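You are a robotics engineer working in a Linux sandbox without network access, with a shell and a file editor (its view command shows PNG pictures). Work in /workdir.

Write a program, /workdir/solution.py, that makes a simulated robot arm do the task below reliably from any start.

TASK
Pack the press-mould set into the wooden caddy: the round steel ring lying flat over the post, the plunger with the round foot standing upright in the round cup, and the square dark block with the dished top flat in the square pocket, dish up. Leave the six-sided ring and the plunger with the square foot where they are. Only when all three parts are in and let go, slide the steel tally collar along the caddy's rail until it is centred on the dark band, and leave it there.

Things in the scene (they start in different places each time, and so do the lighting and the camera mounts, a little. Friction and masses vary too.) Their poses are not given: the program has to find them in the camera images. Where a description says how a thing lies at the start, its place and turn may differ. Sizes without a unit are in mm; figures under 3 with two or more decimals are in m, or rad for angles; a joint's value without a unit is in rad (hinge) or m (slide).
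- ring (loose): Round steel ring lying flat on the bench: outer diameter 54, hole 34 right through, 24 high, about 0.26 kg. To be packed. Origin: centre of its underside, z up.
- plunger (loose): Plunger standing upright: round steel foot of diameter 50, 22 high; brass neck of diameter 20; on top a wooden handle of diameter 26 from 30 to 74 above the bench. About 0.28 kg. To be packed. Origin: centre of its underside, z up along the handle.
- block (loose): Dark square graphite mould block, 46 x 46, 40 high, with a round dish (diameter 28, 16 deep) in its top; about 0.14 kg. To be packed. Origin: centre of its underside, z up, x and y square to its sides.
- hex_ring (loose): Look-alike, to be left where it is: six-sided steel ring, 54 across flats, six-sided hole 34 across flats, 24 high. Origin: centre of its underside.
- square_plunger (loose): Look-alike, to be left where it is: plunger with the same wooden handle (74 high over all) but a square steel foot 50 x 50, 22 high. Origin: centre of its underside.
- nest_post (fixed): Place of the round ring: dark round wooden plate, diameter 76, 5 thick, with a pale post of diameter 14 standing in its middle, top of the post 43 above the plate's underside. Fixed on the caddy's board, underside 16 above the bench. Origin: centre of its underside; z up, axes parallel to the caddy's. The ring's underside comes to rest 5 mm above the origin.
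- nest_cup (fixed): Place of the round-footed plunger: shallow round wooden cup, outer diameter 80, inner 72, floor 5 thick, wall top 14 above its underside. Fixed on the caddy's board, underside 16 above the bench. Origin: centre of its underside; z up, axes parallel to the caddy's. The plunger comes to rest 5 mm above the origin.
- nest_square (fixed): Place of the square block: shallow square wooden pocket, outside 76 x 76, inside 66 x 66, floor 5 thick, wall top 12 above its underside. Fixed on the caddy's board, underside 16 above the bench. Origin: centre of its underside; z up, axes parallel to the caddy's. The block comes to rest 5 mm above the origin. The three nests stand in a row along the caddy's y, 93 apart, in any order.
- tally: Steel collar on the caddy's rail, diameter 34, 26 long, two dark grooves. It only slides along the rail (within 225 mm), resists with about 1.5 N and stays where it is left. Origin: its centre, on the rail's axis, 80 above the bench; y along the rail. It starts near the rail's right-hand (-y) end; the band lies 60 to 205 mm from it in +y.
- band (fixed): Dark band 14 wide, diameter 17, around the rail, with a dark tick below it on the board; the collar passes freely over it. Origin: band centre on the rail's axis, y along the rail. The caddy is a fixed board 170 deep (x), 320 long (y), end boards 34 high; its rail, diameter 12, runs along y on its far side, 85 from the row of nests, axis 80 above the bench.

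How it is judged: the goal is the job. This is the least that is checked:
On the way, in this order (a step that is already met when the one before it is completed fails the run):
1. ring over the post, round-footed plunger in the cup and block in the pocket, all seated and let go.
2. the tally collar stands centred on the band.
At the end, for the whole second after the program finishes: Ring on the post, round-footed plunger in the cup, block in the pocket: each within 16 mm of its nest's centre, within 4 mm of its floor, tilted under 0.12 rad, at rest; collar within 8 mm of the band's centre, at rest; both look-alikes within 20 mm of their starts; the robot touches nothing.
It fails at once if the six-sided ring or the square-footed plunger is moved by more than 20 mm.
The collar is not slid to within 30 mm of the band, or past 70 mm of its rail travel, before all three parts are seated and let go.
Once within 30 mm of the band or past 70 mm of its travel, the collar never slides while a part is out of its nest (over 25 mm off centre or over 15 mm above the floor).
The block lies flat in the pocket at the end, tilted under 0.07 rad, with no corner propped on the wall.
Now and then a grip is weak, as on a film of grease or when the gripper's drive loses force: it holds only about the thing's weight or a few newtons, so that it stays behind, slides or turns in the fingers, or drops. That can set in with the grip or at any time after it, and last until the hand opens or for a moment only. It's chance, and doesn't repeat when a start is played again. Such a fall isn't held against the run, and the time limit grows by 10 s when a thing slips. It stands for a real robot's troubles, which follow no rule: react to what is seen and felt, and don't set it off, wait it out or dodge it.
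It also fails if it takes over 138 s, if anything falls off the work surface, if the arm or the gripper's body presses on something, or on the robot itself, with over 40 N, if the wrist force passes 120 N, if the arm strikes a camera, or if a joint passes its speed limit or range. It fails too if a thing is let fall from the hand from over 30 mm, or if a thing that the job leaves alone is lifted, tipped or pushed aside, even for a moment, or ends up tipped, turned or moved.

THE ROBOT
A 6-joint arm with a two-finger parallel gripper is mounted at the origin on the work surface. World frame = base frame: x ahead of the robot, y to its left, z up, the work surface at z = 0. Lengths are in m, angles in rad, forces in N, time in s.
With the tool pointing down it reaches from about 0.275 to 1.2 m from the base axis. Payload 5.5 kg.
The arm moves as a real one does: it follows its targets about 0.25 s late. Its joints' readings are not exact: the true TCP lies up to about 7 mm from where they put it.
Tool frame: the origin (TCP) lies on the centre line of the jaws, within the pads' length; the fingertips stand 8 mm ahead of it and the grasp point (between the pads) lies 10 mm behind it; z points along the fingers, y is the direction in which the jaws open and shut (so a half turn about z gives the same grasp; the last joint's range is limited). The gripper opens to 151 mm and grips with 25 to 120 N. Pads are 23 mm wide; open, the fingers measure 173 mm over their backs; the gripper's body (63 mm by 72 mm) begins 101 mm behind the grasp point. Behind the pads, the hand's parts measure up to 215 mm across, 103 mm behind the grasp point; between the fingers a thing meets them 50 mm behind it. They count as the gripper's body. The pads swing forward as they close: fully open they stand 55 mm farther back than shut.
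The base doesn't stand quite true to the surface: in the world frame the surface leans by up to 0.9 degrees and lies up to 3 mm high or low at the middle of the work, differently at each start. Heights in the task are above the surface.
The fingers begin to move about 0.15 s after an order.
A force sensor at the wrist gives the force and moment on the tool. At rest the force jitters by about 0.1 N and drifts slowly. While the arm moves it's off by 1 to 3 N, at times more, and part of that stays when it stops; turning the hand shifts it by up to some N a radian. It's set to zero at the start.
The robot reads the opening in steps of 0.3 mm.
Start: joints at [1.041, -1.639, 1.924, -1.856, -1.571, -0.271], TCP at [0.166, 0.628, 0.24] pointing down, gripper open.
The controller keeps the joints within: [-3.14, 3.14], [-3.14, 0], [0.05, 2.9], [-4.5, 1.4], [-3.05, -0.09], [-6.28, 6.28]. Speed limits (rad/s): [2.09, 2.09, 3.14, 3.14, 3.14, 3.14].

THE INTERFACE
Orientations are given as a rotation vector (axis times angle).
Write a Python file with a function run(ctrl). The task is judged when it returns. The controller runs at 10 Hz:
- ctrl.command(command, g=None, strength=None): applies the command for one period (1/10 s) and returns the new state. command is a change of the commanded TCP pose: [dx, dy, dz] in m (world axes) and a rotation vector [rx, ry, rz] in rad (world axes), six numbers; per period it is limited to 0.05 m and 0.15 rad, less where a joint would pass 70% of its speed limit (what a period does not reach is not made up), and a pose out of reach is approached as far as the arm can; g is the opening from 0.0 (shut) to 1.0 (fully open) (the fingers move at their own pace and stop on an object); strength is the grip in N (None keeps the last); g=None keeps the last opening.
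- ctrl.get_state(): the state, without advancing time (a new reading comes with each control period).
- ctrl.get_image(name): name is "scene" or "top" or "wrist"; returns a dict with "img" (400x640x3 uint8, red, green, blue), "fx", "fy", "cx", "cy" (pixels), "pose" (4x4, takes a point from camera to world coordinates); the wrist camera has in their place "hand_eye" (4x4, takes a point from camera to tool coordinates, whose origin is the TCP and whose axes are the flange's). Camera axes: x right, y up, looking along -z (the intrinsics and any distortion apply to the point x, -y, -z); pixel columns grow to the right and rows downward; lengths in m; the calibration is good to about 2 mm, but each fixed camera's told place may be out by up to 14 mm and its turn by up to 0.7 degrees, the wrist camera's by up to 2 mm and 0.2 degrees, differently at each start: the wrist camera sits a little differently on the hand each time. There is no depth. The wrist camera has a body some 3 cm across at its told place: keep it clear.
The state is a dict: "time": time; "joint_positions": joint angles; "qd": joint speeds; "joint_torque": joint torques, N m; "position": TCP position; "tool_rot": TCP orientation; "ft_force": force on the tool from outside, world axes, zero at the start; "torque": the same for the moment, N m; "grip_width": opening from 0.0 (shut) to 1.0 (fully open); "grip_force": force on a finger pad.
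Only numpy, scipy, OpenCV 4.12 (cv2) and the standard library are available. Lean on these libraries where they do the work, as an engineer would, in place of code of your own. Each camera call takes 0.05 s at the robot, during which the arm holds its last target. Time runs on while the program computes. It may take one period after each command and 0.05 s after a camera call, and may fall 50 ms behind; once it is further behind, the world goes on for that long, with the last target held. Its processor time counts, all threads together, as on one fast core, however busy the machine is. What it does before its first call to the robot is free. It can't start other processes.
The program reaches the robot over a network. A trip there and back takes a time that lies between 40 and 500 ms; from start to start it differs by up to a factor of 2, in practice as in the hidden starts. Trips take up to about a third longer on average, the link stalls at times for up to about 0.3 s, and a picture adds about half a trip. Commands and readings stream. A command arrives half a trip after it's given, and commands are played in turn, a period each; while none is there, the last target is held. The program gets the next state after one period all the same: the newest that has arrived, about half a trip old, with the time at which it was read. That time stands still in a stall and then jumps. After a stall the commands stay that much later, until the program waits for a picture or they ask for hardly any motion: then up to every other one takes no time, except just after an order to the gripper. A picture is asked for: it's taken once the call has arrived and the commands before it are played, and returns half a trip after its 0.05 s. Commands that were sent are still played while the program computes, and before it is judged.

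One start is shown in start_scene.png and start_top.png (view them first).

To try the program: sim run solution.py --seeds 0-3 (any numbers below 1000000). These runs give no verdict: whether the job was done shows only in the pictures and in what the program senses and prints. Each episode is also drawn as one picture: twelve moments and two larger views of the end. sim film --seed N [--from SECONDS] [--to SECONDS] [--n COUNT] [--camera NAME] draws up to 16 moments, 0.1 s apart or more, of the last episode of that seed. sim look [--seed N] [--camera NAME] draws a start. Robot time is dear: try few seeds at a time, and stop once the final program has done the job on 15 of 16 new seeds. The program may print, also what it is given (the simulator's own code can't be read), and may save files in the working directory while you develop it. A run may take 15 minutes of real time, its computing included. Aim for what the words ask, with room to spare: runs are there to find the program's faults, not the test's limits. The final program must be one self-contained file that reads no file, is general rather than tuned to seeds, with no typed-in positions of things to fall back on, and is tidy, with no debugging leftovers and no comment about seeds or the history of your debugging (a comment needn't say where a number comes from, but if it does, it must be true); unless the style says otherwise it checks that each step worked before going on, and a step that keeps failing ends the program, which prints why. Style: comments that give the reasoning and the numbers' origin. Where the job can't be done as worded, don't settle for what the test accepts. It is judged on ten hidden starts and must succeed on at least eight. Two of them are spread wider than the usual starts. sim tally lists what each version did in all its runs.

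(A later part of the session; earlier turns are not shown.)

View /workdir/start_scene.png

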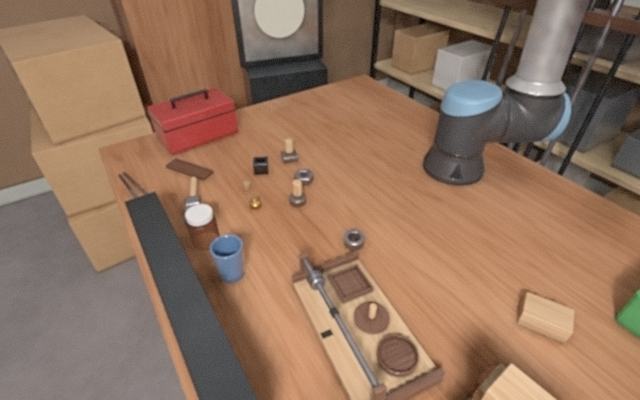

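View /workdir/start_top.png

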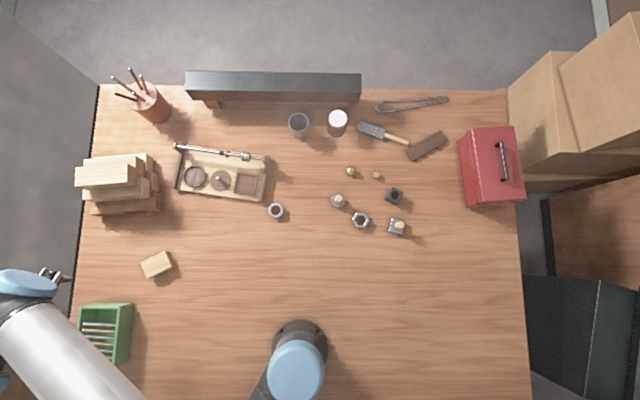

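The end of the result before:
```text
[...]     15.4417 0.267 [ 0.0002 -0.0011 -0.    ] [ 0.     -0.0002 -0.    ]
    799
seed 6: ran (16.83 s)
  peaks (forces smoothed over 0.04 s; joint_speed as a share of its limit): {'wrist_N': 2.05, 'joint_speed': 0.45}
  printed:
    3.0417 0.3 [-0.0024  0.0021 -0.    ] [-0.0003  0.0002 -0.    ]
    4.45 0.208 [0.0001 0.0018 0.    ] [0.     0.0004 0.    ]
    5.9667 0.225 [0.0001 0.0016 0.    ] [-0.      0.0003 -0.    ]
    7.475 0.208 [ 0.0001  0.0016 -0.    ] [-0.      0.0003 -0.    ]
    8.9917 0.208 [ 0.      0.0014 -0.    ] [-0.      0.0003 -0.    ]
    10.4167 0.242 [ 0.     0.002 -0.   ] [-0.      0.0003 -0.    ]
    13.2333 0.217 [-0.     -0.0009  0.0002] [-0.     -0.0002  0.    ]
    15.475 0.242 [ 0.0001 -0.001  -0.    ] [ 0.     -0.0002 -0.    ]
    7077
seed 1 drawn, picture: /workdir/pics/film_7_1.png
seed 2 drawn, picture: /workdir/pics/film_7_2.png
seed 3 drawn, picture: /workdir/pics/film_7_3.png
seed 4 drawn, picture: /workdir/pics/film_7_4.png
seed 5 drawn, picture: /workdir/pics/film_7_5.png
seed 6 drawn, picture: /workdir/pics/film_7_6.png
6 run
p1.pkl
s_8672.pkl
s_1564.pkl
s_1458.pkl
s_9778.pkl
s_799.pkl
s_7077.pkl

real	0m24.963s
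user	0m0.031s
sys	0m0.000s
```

```bash
cd /workdir/data; i=1; for t in 1458 1564 8672 9778 799 7077; do mv s_$t.pkl s$i.pkl; i=$((i+1)); done; cd ..; python3 -c "
import cv2,numpy as np,pickle
rows=[]
for k in range(1,7):
  o=pickle.load(open(f'data/s{k}.pkl','rb'))
  rows.append(np.hstack([o[j][1]['img'][:320,:,::-1] for j in (2,4,7)]))
  print(o[1][1]['fx'],o[1][1]['cx'],o[1][1]['cy'],o[1][1]['hand_eye'][:3,3],o[0][1]['pose'][:3,3])
cv2.imwrite('m1.png',np.vstack(rows))
o=pickle.load(open(f'data/s5.pkl','rb'))
cv2.imwrite('m2.png',np.vstack([cv2.resize(o[j][1]['img'][:300,:,::-1],None,fx=2.8,fy=2.8,interpolation=cv2.INTER_CUBIC) for j in (7,8)]))
"
```

View /workdir/m1.png

View /workdir/m2.png

```text
325.32773063503413 323.5803893179354 197.69990451130482 [ 0.09189667 -0.0095349  -0.21498581] [ 0.28145807 -0.04857953  1.21650991]
325.32773063503413 323.5803893179354 197.69990451130482 [ 0.09189634 -0.00953632 -0.2149856 ] [ 0.28156498 -0.04922371  1.22701324]
325.32773063503413 323.5803893179354 197.69990451130482 [ 0.09189664 -0.0095351  -0.21498581] [ 0.27867274 -0.05803637  1.22173668]
325.32773063503413 323.5803893179354 197.69990451130482 [ 0.09189676 -0.00953456 -0.21498587] [ 0.27977837 -0.06062385  1.21871513]
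325.32773063503413 323.5803893179354 197.69990451130482 [ 0.09189631 -0.00953612 -0.21498551] [ 0.28079934 -0.05585681  1.20301042]
325.32773063503413 323.5803893179354 197.69990451130482 [ 0.09189671 -0.00953489 -0.21498588] [ 0.31707761 -0.06751547  1.21627368]
```

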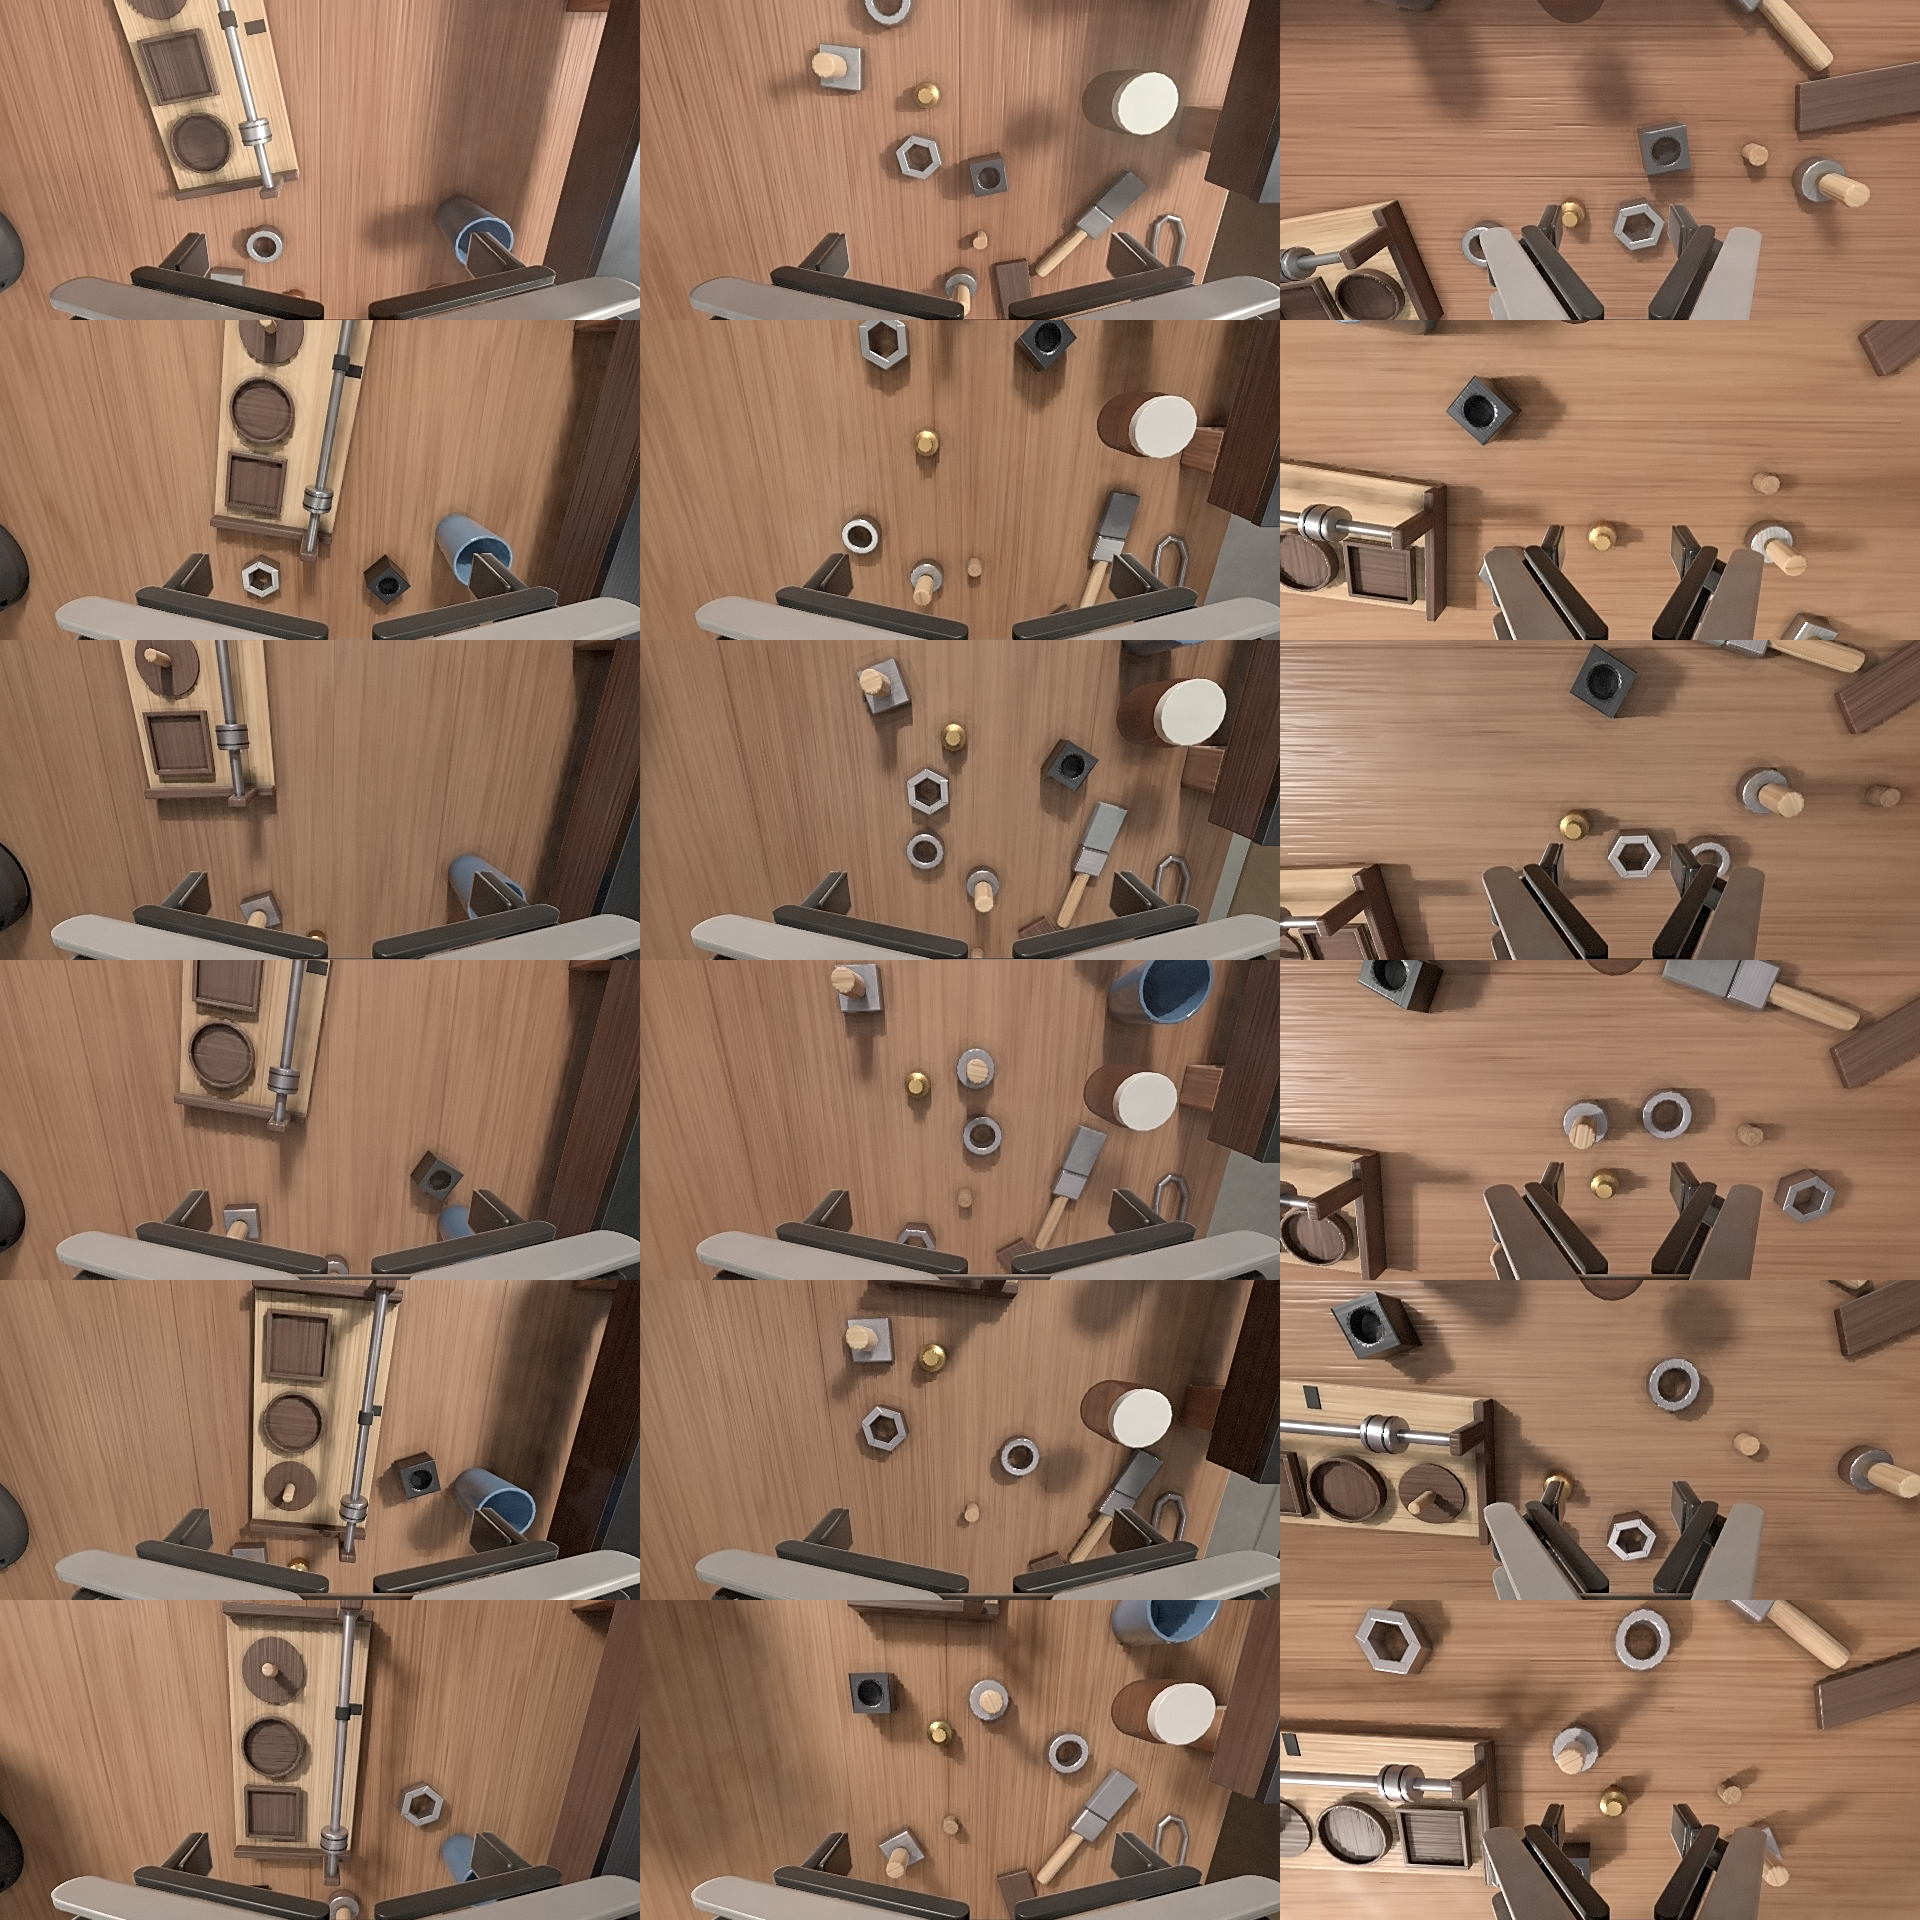

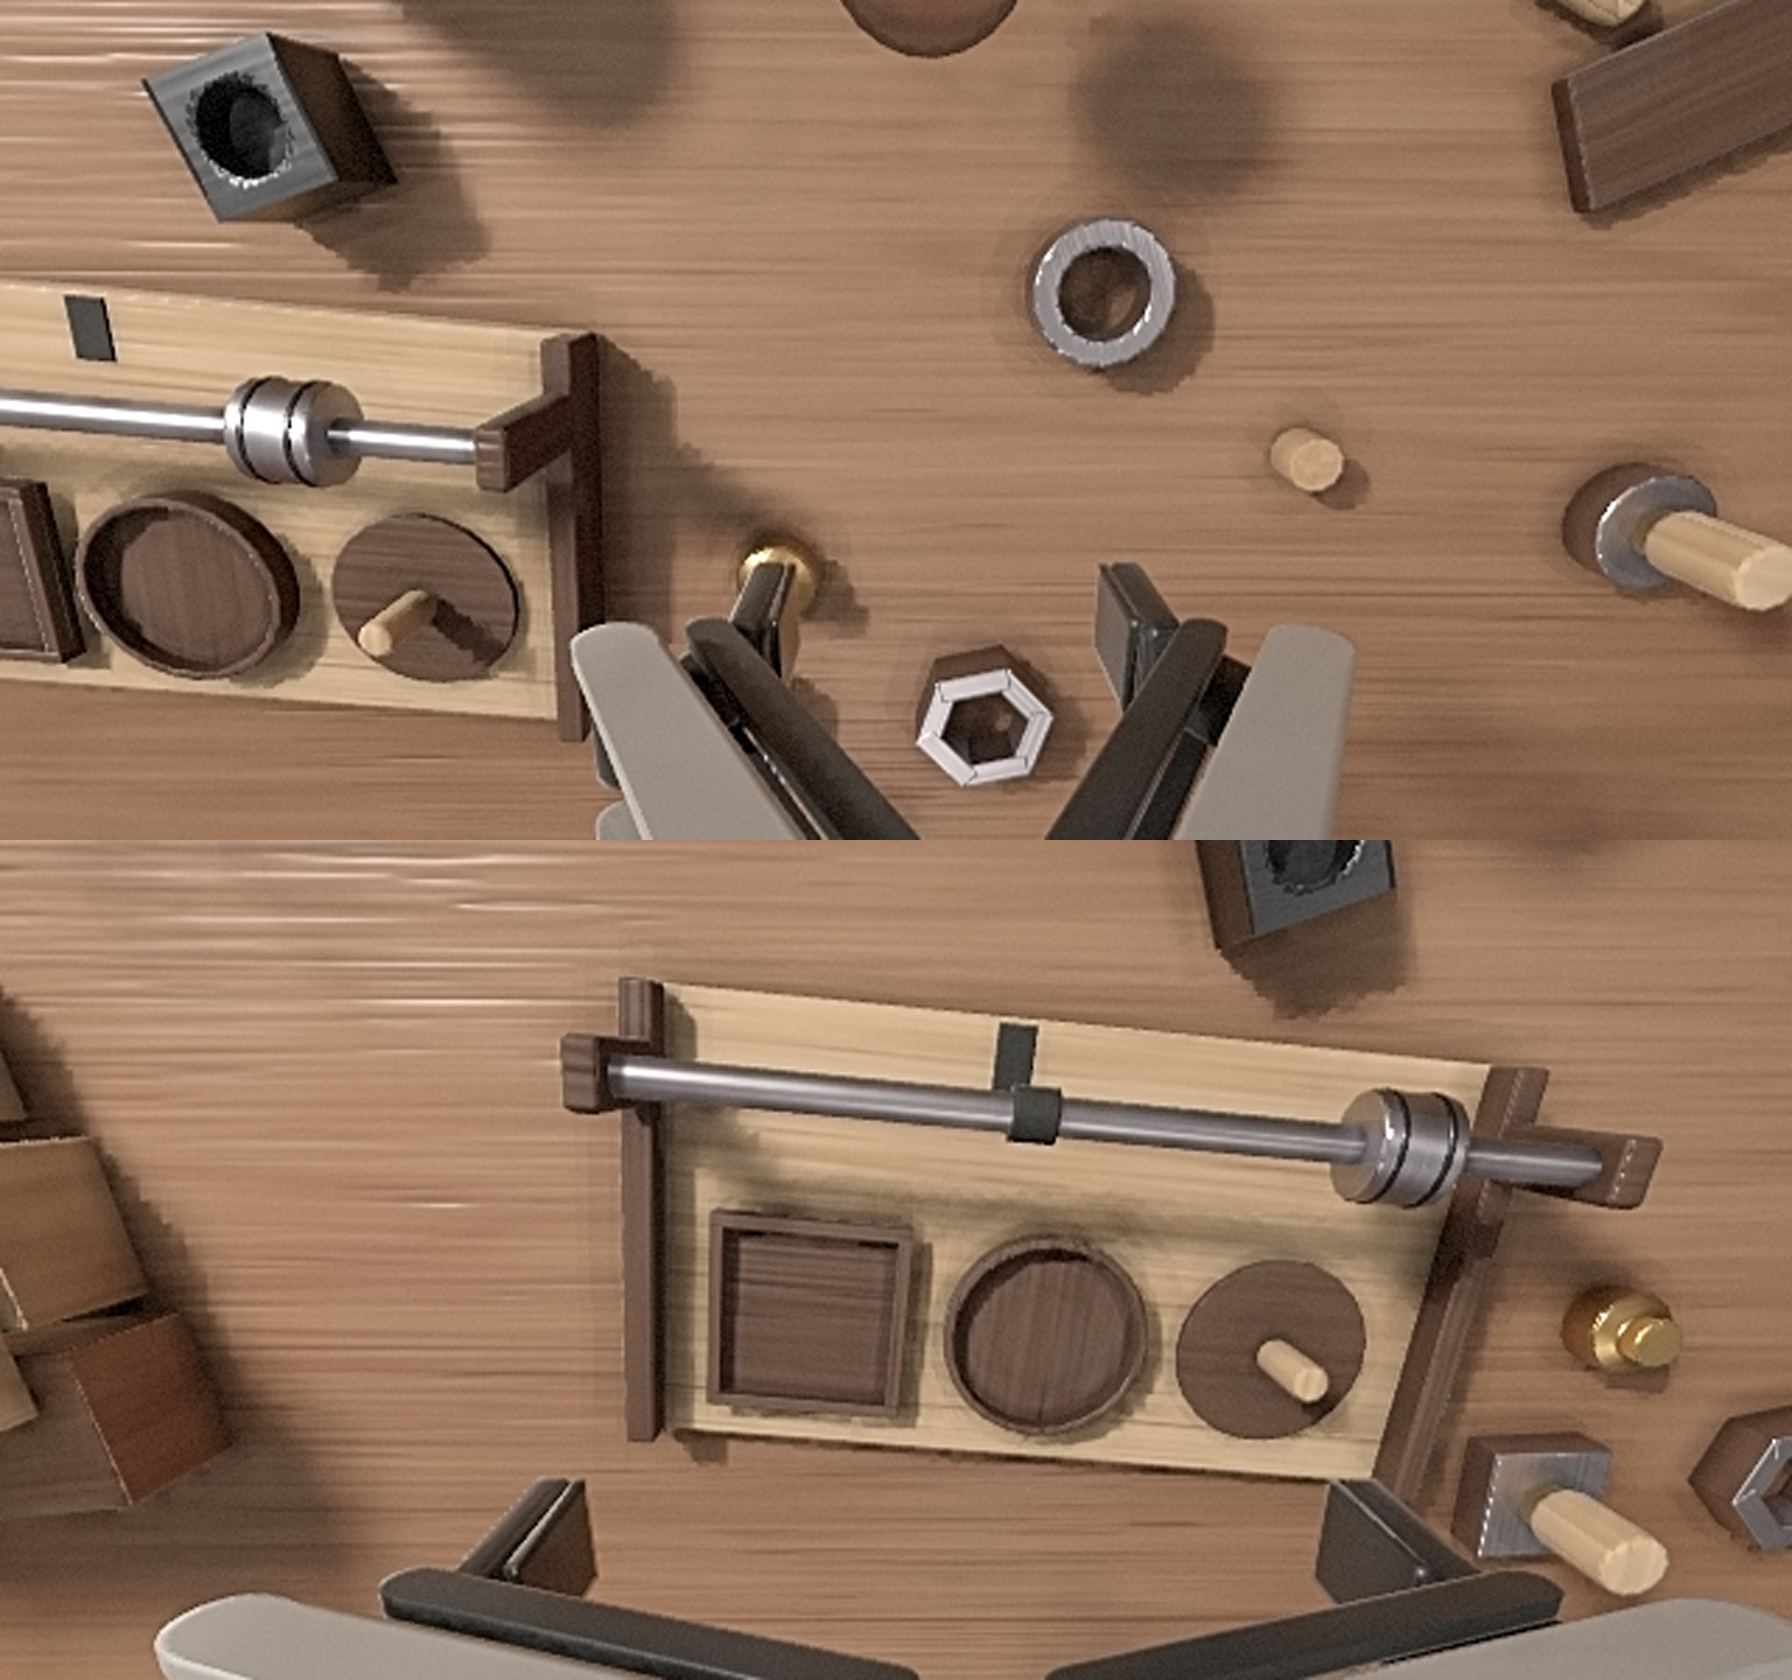

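```bash
cd /workdir; python3 -c "
import cv2,numpy as np,pickle
rows=[]
for k,j in [(1,4),(1,2),(3,4),(6,8),(5,7),(4,7)]:
  o=pickle.load(open(f'data/s{k}.pkl','rb'))
  im=cv2.GaussianBlur(o[j][1]['img'][:300].astype(np.float32),(0,0),0.8)+4
  L=np.log(im)
  a=L[...,2]-L[...,0]; b=L[...,1]-0.55*L[...,0]-0.45*L[...,2]
  print(np.median(a),np.median(b))
  f=lambda x,lo,hi: cv2.cvtColor(np.clip((x-lo)/(hi-lo)*255,0,255).astype(np.uint8),cv2.COLOR_GRAY2BGR)
  rows.append(np.hstack([o[j][1]['img'][:300,:,::-1],f(a,-0.9,0.1),f(b,-0.15,0.15)]))
cv2.imwrite('m1.png',np.vstack(rows))
"
```

View /workdir/m1.png

```text
-0.48918915 -0.06270683
-0.48799467 -0.063984394
-0.47562528 -0.039965034
-0.5105629 -0.039670944
-0.47414303 -0.03923124
-0.46631193 -0.04918623
```

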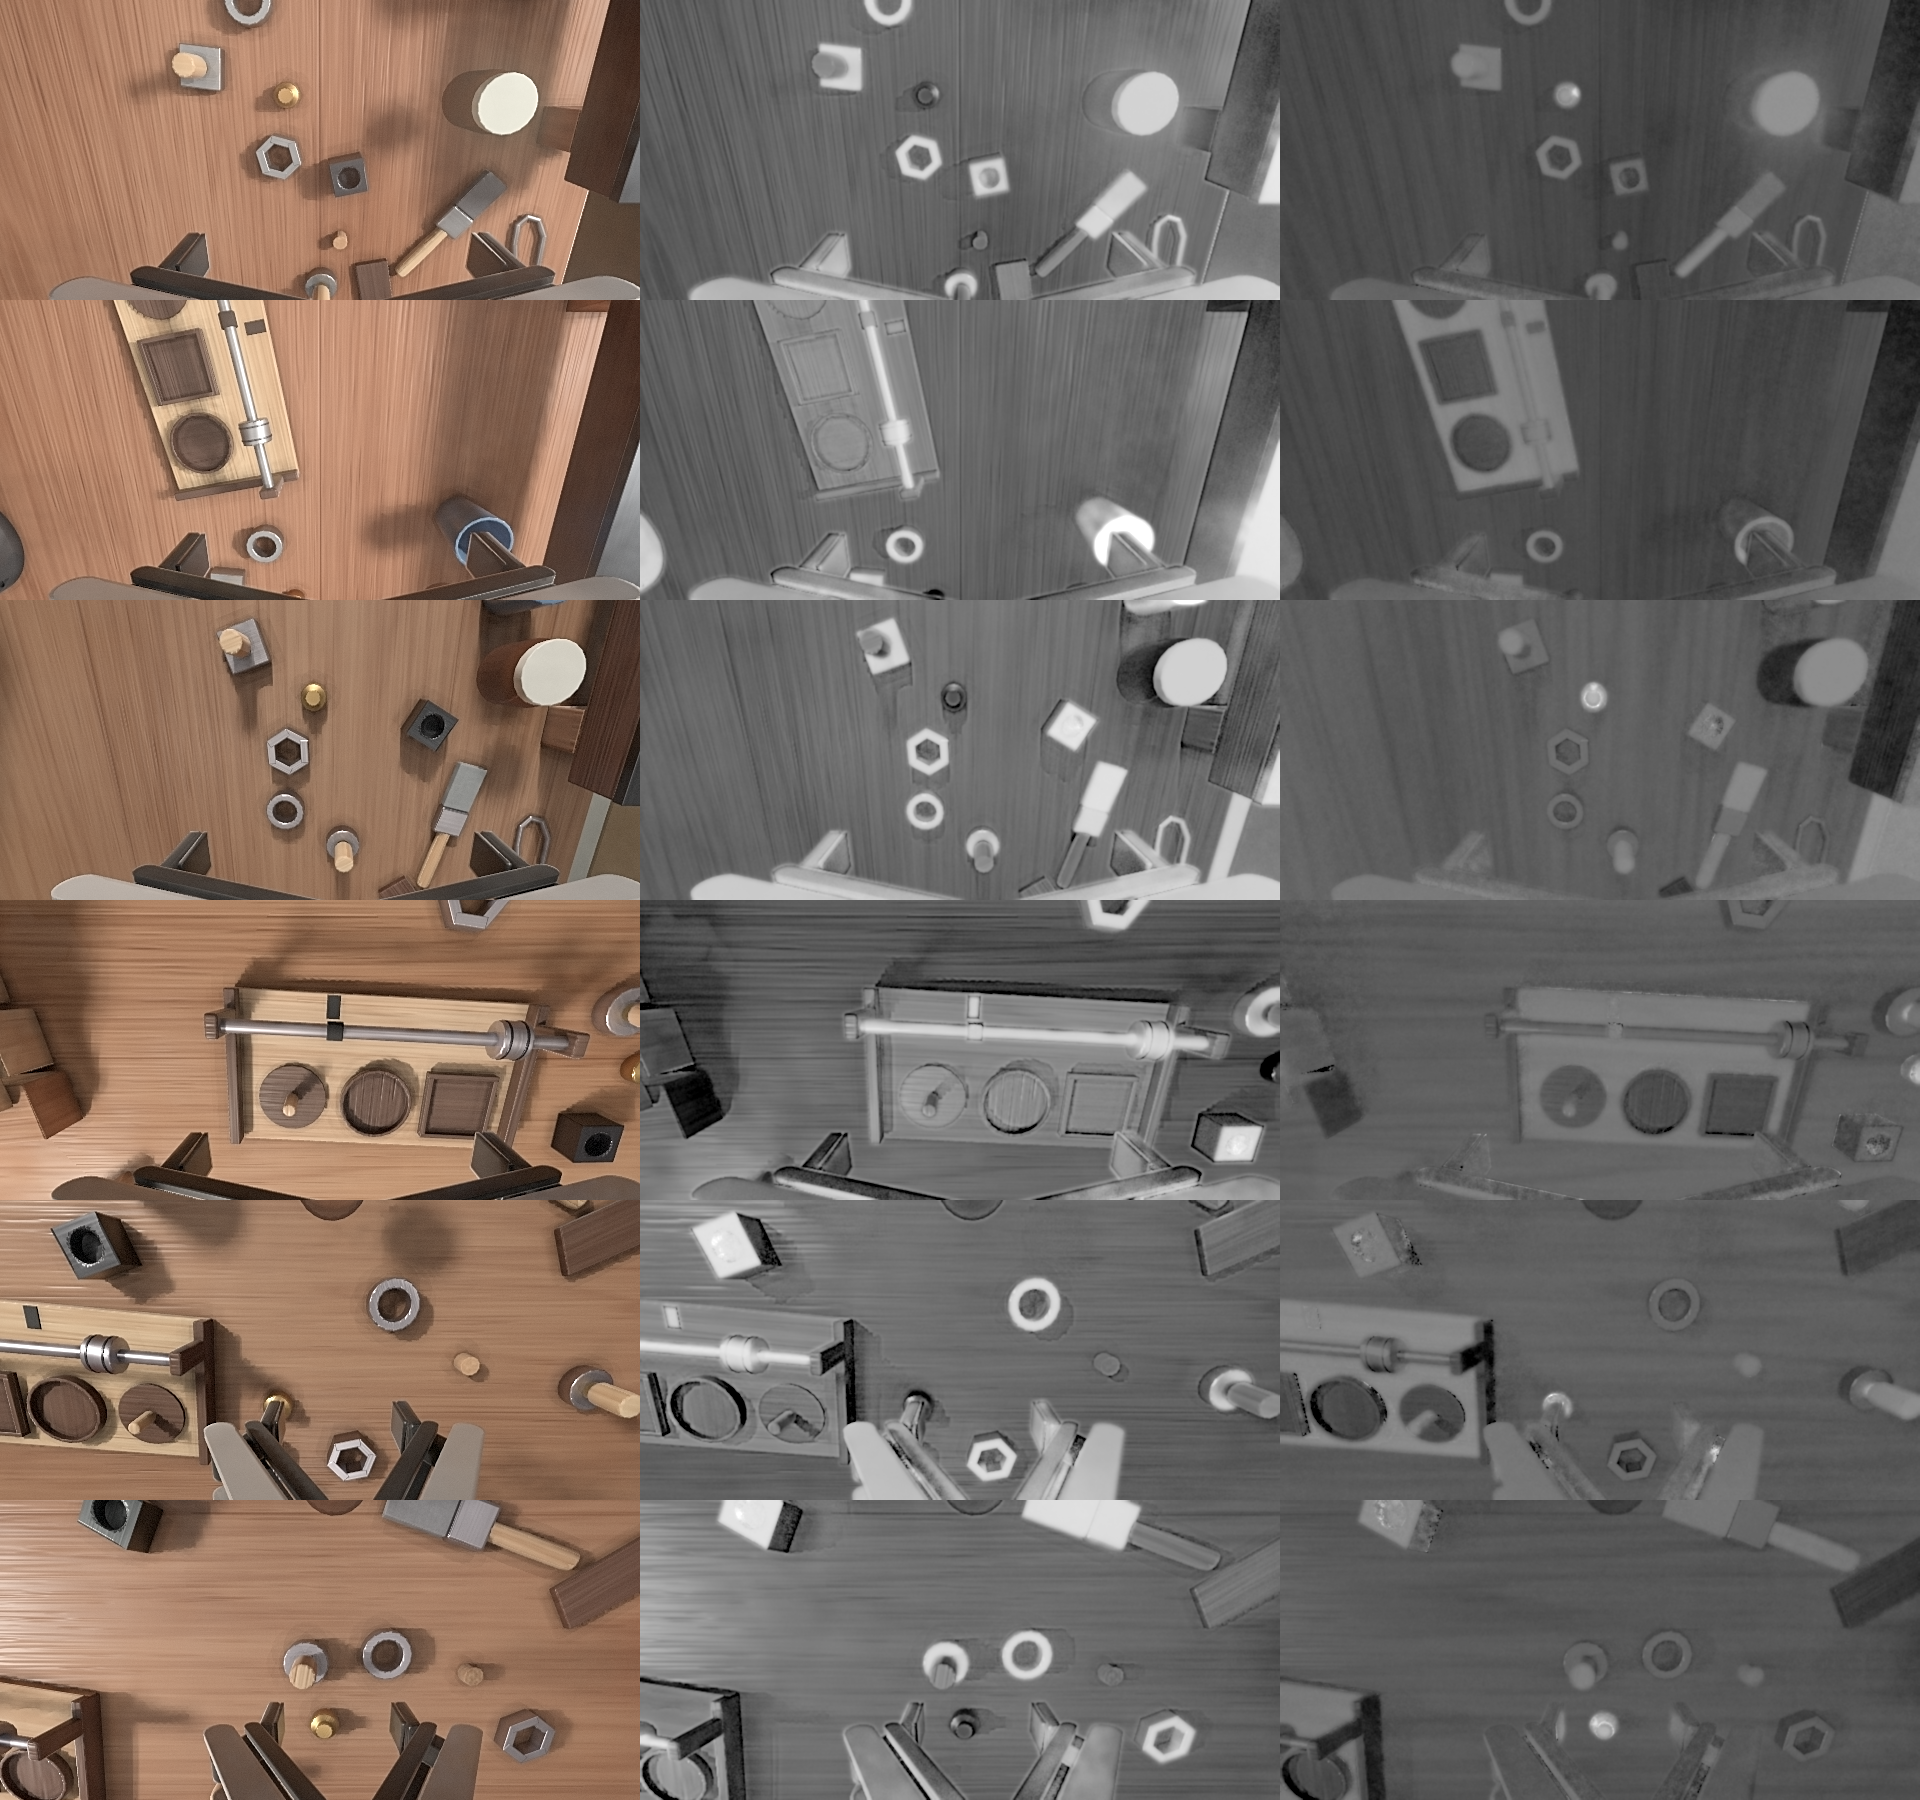

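```bash
cd /workdir; cat > dev/ortho0.py <<'E'
import cv2,numpy as np,pickle
from scipy.spatial.transform import Rotation as R
def P(sh,s):
    T=np.eye(4);T[:3,:3]=R.from_rotvec(s['tool_rot']).as_matrix();T[:3,3]=s['position']
    C=T@sh['hand_eye']
    return np.array([[sh['fx'],0,sh['cx']],[0,sh['fy'],sh['cy']],[0,0,1]])@np.diag([1,-1,-1])@np.linalg.inv(C)[:3]
o=pickle.load(open('data/s5.pkl','rb'))
rows=[]
for j in (2,8):
  r=[]
  for z in (0.016,0.034,0.08):
    p=P(*o[j][1:]); st=0.0004
    A=np.array([[st,0,0.48],[0,-st,0.29],[0,0,z],[0,0,1]])
    im=cv2.warpPerspective(o[j][1]['img'][:,:,::-1],p@A,(620,950),flags=cv2.INTER_CUBIC|cv2.WARP_INVERSE_MAP)
    r.append(im)
  rows.append(np.hstack(r))
cv2.imwrite('m1.png',np.vstack(rows))
E
python3 dev/ortho0.py
```

View /workdir/m1.png

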